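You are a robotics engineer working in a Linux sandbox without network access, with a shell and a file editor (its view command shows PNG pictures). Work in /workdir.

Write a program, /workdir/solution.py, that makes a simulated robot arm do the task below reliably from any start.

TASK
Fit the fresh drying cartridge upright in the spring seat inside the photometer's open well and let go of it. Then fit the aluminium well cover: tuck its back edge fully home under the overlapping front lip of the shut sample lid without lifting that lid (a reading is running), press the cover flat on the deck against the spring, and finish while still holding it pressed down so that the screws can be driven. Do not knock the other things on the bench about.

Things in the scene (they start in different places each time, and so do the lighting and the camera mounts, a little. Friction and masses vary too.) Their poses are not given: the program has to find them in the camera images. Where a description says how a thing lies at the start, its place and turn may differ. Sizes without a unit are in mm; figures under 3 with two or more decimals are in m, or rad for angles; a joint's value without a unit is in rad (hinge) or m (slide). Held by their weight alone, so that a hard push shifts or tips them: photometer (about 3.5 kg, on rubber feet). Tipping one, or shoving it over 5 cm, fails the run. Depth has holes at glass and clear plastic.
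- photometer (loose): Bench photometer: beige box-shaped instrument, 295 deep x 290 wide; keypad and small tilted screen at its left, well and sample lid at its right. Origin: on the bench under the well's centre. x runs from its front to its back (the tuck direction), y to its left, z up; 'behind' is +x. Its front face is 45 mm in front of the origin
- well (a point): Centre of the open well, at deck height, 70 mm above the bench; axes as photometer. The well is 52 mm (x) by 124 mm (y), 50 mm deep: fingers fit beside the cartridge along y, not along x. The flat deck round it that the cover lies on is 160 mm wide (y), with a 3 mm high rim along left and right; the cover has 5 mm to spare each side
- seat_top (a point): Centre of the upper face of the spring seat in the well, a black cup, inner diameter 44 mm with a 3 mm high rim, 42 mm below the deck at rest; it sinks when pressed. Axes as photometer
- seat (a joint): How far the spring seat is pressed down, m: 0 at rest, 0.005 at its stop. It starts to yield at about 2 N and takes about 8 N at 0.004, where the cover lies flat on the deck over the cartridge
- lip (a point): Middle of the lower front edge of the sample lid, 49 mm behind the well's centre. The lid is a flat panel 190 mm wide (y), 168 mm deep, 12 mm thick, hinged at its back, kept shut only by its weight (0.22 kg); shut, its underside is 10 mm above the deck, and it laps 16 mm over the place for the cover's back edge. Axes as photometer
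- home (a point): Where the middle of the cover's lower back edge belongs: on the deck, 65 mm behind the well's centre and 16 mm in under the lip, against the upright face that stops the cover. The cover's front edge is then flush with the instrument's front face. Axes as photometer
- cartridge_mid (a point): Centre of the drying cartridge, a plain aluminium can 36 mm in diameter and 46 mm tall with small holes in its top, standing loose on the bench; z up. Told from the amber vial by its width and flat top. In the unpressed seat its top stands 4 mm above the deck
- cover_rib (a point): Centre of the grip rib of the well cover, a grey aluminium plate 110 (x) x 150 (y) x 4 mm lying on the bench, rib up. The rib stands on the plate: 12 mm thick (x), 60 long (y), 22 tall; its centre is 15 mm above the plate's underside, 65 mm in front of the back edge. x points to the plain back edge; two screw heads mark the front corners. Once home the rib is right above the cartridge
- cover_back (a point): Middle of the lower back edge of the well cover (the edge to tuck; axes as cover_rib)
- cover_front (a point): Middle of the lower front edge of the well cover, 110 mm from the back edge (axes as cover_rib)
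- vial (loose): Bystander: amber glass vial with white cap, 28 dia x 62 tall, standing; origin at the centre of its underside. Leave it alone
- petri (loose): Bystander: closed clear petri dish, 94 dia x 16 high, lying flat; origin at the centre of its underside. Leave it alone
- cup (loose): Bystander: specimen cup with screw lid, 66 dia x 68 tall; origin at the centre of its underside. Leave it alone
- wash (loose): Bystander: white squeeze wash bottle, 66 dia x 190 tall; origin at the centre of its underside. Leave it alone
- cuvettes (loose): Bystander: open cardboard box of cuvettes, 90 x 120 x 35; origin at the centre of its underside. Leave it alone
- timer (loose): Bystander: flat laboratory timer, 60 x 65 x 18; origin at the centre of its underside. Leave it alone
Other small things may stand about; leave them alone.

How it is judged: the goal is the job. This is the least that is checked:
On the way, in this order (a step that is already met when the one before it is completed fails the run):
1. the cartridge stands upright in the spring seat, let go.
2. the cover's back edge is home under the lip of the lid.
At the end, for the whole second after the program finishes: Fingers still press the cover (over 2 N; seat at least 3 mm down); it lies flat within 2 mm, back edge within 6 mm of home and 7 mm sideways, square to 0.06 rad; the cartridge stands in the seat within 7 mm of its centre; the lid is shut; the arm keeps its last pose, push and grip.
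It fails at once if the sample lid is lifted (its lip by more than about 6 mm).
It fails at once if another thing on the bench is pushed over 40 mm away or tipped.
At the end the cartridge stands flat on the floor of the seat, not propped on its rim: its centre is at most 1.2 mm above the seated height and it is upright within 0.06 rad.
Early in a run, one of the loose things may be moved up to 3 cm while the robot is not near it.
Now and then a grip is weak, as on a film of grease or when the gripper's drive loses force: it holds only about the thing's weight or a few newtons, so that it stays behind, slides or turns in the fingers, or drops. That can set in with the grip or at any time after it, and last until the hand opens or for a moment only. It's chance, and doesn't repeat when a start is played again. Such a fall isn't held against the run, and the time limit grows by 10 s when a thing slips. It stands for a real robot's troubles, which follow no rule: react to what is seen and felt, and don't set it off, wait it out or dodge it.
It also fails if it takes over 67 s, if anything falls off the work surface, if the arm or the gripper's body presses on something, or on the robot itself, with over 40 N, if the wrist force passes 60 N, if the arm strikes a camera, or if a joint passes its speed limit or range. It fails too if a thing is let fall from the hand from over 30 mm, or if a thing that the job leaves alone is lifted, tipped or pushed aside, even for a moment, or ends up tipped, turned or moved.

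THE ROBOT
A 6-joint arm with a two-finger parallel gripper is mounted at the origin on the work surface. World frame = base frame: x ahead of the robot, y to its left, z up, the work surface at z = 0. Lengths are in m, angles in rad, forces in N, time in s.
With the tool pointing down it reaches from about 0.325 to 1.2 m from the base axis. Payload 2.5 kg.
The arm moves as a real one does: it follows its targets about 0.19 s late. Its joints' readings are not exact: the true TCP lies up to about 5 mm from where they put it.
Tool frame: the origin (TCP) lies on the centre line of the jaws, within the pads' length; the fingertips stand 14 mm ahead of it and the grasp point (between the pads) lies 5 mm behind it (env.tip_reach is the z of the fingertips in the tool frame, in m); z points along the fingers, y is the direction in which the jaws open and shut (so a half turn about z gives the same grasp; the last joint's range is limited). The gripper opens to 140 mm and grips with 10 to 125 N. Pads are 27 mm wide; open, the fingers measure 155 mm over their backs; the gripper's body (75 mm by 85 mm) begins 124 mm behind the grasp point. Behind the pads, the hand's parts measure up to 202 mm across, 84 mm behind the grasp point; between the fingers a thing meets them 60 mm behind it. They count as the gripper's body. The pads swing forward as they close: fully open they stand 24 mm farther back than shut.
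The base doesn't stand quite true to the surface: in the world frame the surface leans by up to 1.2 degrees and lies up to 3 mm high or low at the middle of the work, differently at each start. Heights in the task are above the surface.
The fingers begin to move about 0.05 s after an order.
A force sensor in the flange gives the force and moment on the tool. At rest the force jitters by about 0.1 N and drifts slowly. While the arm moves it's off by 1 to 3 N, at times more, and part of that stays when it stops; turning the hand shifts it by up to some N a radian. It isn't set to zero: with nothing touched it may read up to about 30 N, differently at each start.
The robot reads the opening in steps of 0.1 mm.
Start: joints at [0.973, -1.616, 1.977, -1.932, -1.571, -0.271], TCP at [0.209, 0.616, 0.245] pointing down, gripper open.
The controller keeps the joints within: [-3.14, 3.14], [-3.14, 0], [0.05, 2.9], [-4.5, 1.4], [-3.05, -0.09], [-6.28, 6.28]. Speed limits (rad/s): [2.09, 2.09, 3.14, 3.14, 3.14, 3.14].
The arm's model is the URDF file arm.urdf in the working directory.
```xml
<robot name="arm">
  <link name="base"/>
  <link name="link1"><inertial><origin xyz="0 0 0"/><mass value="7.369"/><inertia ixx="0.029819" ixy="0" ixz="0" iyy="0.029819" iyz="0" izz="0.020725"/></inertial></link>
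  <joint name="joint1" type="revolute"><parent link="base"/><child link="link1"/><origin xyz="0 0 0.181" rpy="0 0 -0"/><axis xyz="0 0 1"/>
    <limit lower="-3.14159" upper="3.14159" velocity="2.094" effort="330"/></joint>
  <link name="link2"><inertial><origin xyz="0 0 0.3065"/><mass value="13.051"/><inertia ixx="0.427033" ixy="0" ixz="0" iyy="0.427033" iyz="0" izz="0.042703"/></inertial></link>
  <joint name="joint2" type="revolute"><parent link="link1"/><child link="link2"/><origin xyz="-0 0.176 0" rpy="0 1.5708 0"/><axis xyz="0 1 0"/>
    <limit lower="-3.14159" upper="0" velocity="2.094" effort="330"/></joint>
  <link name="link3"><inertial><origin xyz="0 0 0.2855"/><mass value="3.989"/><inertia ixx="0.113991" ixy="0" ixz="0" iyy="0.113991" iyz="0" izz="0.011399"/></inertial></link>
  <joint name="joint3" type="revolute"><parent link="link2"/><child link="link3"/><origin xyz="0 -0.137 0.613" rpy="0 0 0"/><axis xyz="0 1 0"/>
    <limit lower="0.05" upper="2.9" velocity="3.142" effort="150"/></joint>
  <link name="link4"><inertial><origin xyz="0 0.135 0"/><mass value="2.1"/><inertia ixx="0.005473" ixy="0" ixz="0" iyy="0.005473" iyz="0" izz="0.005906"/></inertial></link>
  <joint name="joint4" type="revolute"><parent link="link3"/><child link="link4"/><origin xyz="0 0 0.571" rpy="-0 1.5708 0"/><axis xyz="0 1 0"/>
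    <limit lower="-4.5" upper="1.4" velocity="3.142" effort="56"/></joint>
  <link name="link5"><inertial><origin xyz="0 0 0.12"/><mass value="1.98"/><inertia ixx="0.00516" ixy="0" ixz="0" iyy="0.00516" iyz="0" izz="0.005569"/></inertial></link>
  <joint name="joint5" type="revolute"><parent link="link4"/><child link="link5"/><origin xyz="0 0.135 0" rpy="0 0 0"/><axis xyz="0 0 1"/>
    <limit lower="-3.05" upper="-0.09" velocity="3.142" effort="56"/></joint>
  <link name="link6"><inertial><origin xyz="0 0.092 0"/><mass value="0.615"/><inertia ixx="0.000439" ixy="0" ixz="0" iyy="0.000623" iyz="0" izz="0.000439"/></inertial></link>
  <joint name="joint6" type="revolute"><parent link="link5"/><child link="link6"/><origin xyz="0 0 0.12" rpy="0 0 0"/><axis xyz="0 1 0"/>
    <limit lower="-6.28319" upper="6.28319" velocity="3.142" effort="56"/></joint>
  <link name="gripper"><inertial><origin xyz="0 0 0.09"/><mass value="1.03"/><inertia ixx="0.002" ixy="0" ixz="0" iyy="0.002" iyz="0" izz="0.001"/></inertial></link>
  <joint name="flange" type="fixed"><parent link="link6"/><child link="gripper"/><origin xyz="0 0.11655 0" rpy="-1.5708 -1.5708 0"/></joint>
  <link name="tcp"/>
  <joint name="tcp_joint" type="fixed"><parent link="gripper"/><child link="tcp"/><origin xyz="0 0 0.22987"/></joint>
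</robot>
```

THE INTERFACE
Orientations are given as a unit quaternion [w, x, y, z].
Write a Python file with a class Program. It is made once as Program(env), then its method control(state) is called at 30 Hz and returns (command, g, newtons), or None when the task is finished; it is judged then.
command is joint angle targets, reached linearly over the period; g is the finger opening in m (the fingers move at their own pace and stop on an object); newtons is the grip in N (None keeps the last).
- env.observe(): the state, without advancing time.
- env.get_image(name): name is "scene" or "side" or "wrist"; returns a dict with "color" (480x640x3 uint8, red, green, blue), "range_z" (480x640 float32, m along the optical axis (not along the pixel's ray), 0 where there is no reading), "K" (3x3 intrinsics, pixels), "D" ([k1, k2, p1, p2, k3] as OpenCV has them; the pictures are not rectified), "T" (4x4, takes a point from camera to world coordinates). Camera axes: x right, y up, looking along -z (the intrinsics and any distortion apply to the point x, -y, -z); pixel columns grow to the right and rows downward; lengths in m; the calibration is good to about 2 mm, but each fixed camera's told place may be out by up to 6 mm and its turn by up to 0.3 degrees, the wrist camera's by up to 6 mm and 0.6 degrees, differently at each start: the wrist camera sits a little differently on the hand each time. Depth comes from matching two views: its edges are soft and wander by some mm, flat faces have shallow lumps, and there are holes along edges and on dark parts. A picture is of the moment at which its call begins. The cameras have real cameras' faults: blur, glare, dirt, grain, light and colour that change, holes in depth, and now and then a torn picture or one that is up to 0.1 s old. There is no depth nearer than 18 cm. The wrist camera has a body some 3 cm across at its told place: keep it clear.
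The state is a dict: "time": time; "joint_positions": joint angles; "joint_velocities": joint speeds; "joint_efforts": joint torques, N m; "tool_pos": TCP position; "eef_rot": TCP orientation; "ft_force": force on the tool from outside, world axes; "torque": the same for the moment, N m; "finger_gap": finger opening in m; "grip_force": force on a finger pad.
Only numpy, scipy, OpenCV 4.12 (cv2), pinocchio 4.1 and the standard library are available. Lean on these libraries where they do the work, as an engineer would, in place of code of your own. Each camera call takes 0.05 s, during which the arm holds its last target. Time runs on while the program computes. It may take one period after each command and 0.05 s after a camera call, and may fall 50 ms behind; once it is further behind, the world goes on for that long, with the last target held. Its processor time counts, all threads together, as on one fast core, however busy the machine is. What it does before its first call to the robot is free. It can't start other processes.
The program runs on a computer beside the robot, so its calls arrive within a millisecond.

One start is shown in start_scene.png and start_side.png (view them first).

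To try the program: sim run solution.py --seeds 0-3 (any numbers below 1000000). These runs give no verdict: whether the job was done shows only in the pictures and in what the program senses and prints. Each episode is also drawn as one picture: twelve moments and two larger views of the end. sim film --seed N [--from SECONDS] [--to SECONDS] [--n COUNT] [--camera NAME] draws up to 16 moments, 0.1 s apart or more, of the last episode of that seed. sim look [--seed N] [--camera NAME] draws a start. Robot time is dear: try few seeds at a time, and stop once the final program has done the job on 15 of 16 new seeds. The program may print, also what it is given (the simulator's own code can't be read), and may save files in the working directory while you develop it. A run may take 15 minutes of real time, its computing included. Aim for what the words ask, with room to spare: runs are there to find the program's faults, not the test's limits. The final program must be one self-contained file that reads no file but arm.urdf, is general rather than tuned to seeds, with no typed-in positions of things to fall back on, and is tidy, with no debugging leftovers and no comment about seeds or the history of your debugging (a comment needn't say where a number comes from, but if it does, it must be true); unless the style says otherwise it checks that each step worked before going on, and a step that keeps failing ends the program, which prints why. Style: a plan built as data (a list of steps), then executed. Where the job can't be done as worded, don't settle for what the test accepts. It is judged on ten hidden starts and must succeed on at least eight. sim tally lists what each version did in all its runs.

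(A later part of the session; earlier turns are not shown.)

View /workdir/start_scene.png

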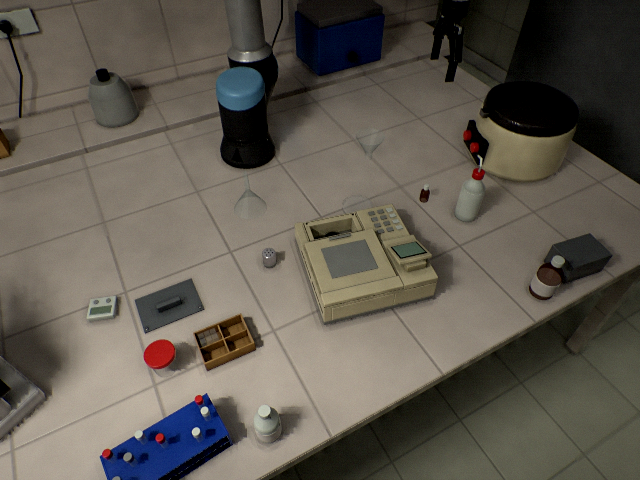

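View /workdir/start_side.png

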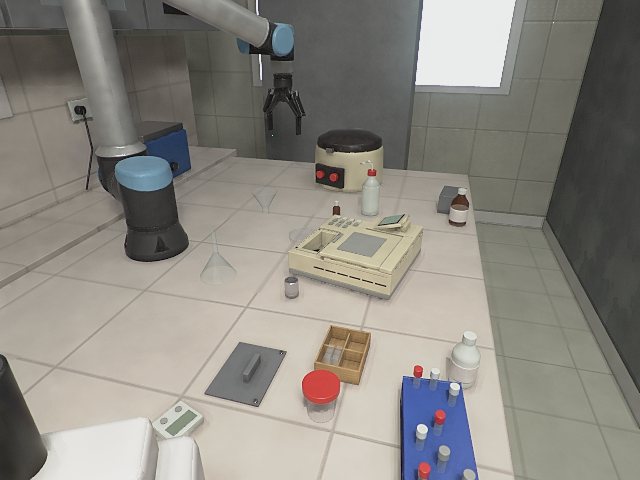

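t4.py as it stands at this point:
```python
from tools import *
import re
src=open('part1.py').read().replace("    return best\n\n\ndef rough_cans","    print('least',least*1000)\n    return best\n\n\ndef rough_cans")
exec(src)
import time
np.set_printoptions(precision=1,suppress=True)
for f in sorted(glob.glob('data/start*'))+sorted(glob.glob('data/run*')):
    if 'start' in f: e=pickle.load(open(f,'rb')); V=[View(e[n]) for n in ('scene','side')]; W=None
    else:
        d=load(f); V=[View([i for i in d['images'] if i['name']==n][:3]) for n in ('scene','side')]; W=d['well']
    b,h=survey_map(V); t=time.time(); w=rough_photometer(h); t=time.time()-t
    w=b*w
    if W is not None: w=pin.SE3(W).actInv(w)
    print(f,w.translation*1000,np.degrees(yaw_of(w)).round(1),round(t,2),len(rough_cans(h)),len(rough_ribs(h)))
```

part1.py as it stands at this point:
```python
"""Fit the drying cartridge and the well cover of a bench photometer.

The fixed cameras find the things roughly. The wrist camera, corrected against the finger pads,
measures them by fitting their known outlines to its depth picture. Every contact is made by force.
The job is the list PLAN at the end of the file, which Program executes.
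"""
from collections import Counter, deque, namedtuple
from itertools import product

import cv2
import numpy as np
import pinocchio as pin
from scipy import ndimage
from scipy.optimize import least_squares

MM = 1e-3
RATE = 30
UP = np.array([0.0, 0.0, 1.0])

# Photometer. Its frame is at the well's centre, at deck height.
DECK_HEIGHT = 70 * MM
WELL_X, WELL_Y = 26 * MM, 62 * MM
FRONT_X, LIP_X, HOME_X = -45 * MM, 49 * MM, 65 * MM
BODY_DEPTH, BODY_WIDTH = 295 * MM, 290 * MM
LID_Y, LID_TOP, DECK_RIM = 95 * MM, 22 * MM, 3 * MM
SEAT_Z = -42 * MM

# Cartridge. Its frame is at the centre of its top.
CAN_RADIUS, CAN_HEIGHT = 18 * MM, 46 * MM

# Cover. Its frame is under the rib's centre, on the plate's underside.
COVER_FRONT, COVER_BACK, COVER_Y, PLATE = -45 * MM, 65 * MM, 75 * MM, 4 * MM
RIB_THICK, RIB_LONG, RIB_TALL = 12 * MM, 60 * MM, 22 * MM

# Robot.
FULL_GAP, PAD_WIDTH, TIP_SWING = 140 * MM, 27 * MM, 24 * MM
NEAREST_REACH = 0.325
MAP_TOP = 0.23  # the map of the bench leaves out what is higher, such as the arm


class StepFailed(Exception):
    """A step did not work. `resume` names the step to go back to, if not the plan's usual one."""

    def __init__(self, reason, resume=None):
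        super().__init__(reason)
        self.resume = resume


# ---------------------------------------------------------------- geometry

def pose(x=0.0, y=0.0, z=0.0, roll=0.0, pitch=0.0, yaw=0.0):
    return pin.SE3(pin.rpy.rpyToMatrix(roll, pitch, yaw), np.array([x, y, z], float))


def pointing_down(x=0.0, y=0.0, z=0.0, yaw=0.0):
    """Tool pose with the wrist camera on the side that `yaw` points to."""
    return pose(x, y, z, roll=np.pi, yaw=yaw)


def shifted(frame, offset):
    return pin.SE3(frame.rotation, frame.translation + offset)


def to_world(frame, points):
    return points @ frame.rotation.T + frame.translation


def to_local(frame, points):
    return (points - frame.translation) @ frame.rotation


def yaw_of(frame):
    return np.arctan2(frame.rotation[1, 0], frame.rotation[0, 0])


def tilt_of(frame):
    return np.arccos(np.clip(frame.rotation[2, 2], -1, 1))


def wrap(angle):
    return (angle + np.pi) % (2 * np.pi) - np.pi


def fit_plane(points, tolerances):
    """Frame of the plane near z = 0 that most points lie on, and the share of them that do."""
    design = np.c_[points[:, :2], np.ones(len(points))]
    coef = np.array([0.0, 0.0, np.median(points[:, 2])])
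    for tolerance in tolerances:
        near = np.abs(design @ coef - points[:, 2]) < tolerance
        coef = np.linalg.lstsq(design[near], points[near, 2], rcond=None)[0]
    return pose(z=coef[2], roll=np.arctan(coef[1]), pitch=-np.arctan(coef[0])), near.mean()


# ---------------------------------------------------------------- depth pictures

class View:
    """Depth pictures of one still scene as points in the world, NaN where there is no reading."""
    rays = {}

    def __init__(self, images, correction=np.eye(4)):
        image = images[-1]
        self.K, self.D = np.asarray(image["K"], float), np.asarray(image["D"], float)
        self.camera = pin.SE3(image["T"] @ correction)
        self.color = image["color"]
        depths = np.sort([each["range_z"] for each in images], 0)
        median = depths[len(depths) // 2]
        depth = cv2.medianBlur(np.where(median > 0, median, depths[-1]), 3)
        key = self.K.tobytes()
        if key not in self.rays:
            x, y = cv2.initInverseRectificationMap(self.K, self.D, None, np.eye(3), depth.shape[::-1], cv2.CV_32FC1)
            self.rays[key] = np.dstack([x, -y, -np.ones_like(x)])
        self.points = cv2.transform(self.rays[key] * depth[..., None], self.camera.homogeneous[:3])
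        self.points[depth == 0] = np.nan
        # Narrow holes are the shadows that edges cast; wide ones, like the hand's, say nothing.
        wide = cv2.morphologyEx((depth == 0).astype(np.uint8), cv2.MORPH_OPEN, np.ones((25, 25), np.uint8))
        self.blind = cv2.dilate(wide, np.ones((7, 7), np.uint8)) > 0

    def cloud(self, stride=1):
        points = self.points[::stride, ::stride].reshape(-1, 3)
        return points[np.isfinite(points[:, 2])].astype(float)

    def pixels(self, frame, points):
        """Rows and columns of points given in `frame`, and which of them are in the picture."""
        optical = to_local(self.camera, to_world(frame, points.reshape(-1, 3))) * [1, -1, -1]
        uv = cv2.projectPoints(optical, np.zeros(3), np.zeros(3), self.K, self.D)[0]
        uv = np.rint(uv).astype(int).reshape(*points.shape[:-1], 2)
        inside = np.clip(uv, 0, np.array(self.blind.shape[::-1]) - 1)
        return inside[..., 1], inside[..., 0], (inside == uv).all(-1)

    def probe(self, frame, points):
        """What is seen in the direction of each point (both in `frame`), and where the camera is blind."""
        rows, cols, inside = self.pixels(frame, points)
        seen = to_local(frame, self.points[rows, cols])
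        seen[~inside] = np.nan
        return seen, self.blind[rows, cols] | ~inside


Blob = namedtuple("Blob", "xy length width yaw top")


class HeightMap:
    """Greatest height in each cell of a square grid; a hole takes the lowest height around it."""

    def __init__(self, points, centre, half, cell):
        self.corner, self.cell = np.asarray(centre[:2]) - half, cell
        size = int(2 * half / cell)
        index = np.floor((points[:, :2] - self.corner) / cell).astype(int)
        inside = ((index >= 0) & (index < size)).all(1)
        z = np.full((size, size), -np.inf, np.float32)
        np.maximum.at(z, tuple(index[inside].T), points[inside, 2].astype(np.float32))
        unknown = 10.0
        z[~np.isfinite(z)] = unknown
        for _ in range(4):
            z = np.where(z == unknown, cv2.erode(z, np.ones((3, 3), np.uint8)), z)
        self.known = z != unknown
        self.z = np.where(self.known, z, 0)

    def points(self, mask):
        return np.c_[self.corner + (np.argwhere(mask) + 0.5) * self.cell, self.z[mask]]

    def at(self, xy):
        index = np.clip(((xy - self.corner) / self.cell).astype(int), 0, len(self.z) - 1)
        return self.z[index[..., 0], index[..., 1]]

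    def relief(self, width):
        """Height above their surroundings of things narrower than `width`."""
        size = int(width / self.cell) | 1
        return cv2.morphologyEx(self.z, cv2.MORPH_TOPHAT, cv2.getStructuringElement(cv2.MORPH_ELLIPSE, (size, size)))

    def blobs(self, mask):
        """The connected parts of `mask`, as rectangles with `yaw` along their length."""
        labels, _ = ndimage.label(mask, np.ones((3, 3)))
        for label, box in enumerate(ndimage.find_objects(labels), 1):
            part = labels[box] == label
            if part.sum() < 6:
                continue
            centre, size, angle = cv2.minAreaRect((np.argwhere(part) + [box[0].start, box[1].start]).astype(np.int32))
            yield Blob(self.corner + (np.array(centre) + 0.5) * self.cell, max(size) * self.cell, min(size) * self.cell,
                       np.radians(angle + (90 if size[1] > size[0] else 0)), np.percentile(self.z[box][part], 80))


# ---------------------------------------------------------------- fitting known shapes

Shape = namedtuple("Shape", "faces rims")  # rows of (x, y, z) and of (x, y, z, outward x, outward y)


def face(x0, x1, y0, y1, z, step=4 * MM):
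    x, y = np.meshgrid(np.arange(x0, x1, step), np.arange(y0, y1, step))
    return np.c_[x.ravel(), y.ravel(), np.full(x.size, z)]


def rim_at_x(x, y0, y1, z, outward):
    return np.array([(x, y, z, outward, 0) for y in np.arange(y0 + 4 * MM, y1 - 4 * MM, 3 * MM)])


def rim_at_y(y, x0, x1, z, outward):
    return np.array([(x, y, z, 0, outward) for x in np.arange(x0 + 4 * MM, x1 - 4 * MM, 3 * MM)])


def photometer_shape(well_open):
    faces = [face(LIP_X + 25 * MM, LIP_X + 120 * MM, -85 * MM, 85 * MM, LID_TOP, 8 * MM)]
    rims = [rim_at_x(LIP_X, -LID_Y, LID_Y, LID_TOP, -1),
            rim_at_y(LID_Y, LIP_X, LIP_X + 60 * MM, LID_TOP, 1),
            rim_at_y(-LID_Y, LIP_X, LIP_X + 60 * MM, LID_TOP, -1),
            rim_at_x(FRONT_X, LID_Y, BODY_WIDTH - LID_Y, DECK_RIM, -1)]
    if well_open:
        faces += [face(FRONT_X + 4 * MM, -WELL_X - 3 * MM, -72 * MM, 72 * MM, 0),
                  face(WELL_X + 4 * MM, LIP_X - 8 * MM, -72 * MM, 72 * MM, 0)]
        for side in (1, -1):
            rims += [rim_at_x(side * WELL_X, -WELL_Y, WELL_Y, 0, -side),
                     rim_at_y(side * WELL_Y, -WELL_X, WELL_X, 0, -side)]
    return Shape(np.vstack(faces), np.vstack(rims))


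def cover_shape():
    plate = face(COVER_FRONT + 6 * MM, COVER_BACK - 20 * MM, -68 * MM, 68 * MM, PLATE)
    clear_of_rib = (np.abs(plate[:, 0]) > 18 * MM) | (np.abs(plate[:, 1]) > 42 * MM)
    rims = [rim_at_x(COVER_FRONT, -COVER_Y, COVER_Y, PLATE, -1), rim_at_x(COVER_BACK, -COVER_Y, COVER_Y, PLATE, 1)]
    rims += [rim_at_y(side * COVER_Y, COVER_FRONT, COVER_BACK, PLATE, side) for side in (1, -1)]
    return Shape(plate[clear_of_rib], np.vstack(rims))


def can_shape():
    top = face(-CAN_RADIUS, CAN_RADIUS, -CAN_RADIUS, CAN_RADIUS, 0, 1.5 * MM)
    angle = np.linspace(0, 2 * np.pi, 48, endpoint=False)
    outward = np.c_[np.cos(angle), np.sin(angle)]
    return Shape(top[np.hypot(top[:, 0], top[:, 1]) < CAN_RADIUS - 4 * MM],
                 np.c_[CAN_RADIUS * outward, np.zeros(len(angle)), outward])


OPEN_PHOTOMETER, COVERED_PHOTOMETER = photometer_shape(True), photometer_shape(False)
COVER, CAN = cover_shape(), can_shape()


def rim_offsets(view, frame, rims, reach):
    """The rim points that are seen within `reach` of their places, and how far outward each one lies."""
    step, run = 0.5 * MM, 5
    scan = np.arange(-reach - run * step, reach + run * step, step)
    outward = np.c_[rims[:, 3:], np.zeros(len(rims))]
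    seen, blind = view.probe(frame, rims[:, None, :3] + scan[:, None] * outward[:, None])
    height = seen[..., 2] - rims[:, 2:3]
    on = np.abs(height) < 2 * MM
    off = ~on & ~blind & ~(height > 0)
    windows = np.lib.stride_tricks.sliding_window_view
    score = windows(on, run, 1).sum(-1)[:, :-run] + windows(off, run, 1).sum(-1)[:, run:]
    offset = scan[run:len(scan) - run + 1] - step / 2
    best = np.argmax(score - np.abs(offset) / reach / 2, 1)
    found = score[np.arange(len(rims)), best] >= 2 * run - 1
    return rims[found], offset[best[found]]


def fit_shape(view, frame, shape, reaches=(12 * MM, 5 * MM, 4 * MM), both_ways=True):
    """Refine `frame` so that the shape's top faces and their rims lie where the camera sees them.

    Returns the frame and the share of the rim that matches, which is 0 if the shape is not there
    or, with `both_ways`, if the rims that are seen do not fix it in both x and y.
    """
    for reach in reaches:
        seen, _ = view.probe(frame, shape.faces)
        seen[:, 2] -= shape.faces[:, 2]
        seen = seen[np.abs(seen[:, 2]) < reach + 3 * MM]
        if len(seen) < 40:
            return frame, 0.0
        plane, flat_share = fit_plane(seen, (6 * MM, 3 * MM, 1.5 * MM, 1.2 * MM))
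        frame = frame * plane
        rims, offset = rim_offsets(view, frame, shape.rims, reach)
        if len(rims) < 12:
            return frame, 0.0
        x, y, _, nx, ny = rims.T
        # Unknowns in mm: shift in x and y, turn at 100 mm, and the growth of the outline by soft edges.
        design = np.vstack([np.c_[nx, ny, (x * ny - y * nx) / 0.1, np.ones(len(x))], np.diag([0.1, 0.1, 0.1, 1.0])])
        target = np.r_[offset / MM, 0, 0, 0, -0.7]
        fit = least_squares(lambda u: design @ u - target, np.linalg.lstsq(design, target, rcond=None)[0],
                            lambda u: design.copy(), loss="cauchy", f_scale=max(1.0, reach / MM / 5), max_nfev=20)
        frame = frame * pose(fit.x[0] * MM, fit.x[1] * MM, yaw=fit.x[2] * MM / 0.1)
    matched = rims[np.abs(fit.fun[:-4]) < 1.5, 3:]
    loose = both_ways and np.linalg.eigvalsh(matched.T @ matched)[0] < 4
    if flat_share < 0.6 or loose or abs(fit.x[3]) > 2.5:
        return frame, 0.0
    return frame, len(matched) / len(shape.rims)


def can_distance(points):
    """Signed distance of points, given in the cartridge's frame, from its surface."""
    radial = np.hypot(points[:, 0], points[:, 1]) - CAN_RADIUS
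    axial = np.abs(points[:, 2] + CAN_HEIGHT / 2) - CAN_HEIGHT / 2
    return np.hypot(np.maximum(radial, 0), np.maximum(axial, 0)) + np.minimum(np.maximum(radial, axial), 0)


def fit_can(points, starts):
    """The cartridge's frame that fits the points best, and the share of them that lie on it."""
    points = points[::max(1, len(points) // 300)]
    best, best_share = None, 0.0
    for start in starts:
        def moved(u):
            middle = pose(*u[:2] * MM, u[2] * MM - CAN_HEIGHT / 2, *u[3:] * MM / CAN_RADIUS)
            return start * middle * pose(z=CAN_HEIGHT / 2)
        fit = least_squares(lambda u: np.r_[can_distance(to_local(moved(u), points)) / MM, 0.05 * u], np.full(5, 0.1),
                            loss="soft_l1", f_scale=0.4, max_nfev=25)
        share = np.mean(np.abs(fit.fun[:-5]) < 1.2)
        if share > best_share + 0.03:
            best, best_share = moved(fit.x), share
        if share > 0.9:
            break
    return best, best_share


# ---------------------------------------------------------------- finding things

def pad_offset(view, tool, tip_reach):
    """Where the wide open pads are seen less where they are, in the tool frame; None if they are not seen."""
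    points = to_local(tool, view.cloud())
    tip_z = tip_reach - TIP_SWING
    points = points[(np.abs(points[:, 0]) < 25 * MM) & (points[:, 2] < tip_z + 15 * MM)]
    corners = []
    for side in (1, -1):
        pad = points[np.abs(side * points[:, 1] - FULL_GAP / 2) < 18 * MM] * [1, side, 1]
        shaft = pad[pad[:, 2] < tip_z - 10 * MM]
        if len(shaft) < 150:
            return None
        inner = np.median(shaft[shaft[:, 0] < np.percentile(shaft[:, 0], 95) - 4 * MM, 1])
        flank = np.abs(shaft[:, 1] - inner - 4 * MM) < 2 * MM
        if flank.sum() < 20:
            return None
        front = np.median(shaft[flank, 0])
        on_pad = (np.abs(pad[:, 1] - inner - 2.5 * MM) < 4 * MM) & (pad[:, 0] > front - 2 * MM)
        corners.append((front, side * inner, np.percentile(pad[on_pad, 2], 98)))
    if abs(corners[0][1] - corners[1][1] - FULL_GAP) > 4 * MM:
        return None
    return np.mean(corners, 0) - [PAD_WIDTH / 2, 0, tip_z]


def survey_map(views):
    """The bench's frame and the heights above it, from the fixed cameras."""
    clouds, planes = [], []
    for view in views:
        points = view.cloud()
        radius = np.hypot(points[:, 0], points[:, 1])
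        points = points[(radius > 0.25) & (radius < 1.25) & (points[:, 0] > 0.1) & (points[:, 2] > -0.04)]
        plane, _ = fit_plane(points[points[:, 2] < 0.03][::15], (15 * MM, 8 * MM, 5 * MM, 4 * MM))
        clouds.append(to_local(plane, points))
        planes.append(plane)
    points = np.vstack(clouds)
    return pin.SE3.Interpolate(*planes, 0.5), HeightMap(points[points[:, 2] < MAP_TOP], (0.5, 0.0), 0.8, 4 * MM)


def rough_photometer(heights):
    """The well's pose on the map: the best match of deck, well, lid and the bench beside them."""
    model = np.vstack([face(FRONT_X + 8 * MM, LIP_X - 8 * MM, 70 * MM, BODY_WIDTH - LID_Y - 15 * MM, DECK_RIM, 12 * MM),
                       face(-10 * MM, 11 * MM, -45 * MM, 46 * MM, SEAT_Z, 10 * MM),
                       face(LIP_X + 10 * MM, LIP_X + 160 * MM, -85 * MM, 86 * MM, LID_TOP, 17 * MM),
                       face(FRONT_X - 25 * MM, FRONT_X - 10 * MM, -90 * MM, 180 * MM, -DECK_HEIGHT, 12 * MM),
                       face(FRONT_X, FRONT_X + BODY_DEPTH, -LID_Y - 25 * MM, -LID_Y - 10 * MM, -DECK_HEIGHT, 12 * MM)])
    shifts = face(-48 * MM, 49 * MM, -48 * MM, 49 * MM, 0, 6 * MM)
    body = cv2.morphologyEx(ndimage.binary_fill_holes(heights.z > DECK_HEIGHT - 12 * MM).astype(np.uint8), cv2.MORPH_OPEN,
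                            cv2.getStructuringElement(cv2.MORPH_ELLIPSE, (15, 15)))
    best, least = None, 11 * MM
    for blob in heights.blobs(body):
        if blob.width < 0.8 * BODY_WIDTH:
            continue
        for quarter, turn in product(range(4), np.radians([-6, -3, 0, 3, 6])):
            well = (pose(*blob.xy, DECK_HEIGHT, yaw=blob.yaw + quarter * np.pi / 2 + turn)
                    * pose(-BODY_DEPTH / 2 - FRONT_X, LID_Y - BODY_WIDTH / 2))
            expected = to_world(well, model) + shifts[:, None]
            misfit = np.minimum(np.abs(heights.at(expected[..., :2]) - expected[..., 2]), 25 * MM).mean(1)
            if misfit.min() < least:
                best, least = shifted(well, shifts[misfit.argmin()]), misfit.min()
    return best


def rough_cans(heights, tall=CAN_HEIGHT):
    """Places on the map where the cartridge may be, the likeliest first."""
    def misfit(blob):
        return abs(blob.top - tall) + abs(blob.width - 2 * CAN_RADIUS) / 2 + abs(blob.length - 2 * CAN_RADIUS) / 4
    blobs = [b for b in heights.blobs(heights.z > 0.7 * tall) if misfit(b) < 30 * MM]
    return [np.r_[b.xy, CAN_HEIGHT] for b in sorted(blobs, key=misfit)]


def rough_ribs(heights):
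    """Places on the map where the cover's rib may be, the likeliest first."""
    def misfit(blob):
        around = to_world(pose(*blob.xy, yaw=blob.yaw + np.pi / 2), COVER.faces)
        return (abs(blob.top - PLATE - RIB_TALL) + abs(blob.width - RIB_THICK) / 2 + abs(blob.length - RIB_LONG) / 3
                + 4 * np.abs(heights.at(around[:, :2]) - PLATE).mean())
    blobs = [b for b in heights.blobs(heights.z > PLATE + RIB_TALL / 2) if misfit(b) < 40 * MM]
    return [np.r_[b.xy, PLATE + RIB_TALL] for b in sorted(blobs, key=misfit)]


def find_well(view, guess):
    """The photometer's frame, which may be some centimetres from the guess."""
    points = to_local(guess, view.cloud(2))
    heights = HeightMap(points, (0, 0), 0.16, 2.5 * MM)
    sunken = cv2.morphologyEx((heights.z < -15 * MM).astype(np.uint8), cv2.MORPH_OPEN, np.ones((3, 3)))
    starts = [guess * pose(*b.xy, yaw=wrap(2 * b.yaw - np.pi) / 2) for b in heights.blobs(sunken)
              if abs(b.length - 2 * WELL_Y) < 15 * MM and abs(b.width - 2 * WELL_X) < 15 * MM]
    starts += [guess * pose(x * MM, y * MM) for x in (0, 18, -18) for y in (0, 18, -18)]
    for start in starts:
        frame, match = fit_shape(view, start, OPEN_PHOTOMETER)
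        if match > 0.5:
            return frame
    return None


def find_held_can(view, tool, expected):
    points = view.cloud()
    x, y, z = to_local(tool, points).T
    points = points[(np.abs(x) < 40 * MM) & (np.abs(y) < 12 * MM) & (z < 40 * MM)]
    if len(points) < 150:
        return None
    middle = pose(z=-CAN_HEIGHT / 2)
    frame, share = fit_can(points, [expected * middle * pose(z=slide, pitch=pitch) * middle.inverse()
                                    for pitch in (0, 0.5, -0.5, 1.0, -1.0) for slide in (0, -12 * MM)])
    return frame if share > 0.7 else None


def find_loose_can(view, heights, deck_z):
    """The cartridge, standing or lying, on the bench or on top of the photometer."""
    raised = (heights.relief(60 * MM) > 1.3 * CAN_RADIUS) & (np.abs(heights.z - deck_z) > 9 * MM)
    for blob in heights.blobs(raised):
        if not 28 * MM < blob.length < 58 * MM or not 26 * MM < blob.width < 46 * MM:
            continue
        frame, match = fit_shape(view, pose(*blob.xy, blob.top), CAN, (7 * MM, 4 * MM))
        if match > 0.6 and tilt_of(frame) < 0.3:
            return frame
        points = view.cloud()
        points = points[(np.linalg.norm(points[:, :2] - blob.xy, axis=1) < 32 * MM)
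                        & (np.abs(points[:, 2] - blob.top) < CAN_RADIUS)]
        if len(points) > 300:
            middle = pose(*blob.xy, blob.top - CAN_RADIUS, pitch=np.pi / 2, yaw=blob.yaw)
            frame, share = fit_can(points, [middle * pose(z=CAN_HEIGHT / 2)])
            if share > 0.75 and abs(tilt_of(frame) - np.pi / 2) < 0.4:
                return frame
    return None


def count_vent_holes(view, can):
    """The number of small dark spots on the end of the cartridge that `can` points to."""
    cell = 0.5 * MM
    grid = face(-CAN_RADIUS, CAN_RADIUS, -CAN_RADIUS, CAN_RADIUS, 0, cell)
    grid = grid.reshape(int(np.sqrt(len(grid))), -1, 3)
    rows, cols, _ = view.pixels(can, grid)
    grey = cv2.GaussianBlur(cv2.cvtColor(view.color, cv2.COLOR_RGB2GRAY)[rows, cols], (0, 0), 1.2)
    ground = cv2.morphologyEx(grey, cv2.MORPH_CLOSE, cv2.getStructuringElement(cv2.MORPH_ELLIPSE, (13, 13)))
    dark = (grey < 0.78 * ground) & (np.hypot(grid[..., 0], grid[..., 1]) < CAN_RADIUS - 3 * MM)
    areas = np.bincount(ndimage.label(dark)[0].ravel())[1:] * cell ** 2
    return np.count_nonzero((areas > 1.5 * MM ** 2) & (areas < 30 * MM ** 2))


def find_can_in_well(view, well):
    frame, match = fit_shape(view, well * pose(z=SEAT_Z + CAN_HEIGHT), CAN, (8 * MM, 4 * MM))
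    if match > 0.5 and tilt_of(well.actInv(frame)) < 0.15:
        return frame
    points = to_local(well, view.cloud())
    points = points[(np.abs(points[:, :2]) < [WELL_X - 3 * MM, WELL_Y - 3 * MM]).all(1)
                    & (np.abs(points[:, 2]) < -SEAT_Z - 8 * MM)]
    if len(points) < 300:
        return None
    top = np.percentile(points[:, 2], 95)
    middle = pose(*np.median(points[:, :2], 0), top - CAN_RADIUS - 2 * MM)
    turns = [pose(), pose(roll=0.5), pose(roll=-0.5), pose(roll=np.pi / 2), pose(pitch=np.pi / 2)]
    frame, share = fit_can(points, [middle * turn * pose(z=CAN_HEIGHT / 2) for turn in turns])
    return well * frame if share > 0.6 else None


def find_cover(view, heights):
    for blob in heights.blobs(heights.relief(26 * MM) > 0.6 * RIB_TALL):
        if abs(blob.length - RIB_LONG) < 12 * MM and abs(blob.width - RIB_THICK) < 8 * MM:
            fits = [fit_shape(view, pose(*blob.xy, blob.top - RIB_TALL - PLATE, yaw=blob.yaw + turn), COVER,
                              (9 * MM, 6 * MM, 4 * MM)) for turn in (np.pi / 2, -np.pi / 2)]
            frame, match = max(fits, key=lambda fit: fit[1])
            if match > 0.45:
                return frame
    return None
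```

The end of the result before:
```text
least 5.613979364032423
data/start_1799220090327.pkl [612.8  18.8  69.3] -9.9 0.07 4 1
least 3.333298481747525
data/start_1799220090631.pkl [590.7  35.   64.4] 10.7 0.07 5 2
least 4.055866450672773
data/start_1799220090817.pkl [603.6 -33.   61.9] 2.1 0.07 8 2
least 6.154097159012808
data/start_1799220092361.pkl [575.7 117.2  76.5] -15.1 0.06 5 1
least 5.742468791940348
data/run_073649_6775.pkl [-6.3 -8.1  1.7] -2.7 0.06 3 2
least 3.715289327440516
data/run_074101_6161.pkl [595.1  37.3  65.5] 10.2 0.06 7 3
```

```bash
cd /workdir; python3 - <<'E'
s=open('part1.py').read()
a=s.index("    model = np.vstack([face(FRONT_X + 8"); b=s.index("    shifts = face(")
s=s[:a]+'''    back, step = FRONT_X + BODY_DEPTH, 10 * MM
    model = np.vstack([face(FRONT_X + 5 * MM, LIP_X, 70 * MM, BODY_WIDTH - LID_Y - 40 * MM, DECK_RIM, 14 * MM),
                       face(-10 * MM, 11 * MM, -45 * MM, 46 * MM, SEAT_Z, step),
                       face(LIP_X + 4 * MM, back, -LID_Y + 2 * MM, LID_Y, LID_TOP, 14 * MM),
                       face(back + 7 * MM, back + 20 * MM, -LID_Y, LID_Y, -DECK_HEIGHT, step),
                       face(FRONT_X, back, -LID_Y - 17 * MM, -LID_Y - 5 * MM, -DECK_HEIGHT, step)])
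'''+s[b:]
s=s.replace("shifts = face(-48 * MM, 49 * MM, -48 * MM, 49 * MM, 0, 6 * MM)","shifts = face(-48 * MM, 49 * MM, -48 * MM, 49 * MM, 0, 4 * MM)").replace("np.radians([-6, -3, 0, 3, 6])","np.radians([-4, -2, 0, 2, 4])")
s=s.replace("    starts += [guess * pose(x * MM, y * MM) for x in (0, 18, -18) for y in (0, 18, -18)]\n","    shifts = sorted(product(np.arange(-2, 3) * 16 * MM, repeat=2), key=np.linalg.norm)\n    starts += [guess * pose(*shift) for shift in shifts]\n")
open('part1.py','w').write(s)
E
python3 t4.py
```

```text
least 4.234218886152188
data/start_1799220090327.pkl [630.2  14.7  69.3] -10.9 0.17 4 1
least 3.9586468248720807
data/start_1799220090631.pkl [598.4  30.3  64.3] 13.7 0.18 5 2
least 3.6070682875748425
data/start_1799220090817.pkl [611.8 -27.5  62.1] 0.1 0.18 8 2
least 3.8693109256574423
data/start_1799220092361.pkl [582.9 107.3  76.4] -12.1 0.18 5 1
least 3.776678488321421
data/run_073649_6775.pkl [  1.2 -12.5   1.6] -1.7 0.18 3 2
least 3.907443110102547
data/run_074101_6161.pkl [596.7  32.6  65.5] 13.2 0.18 7 3
```

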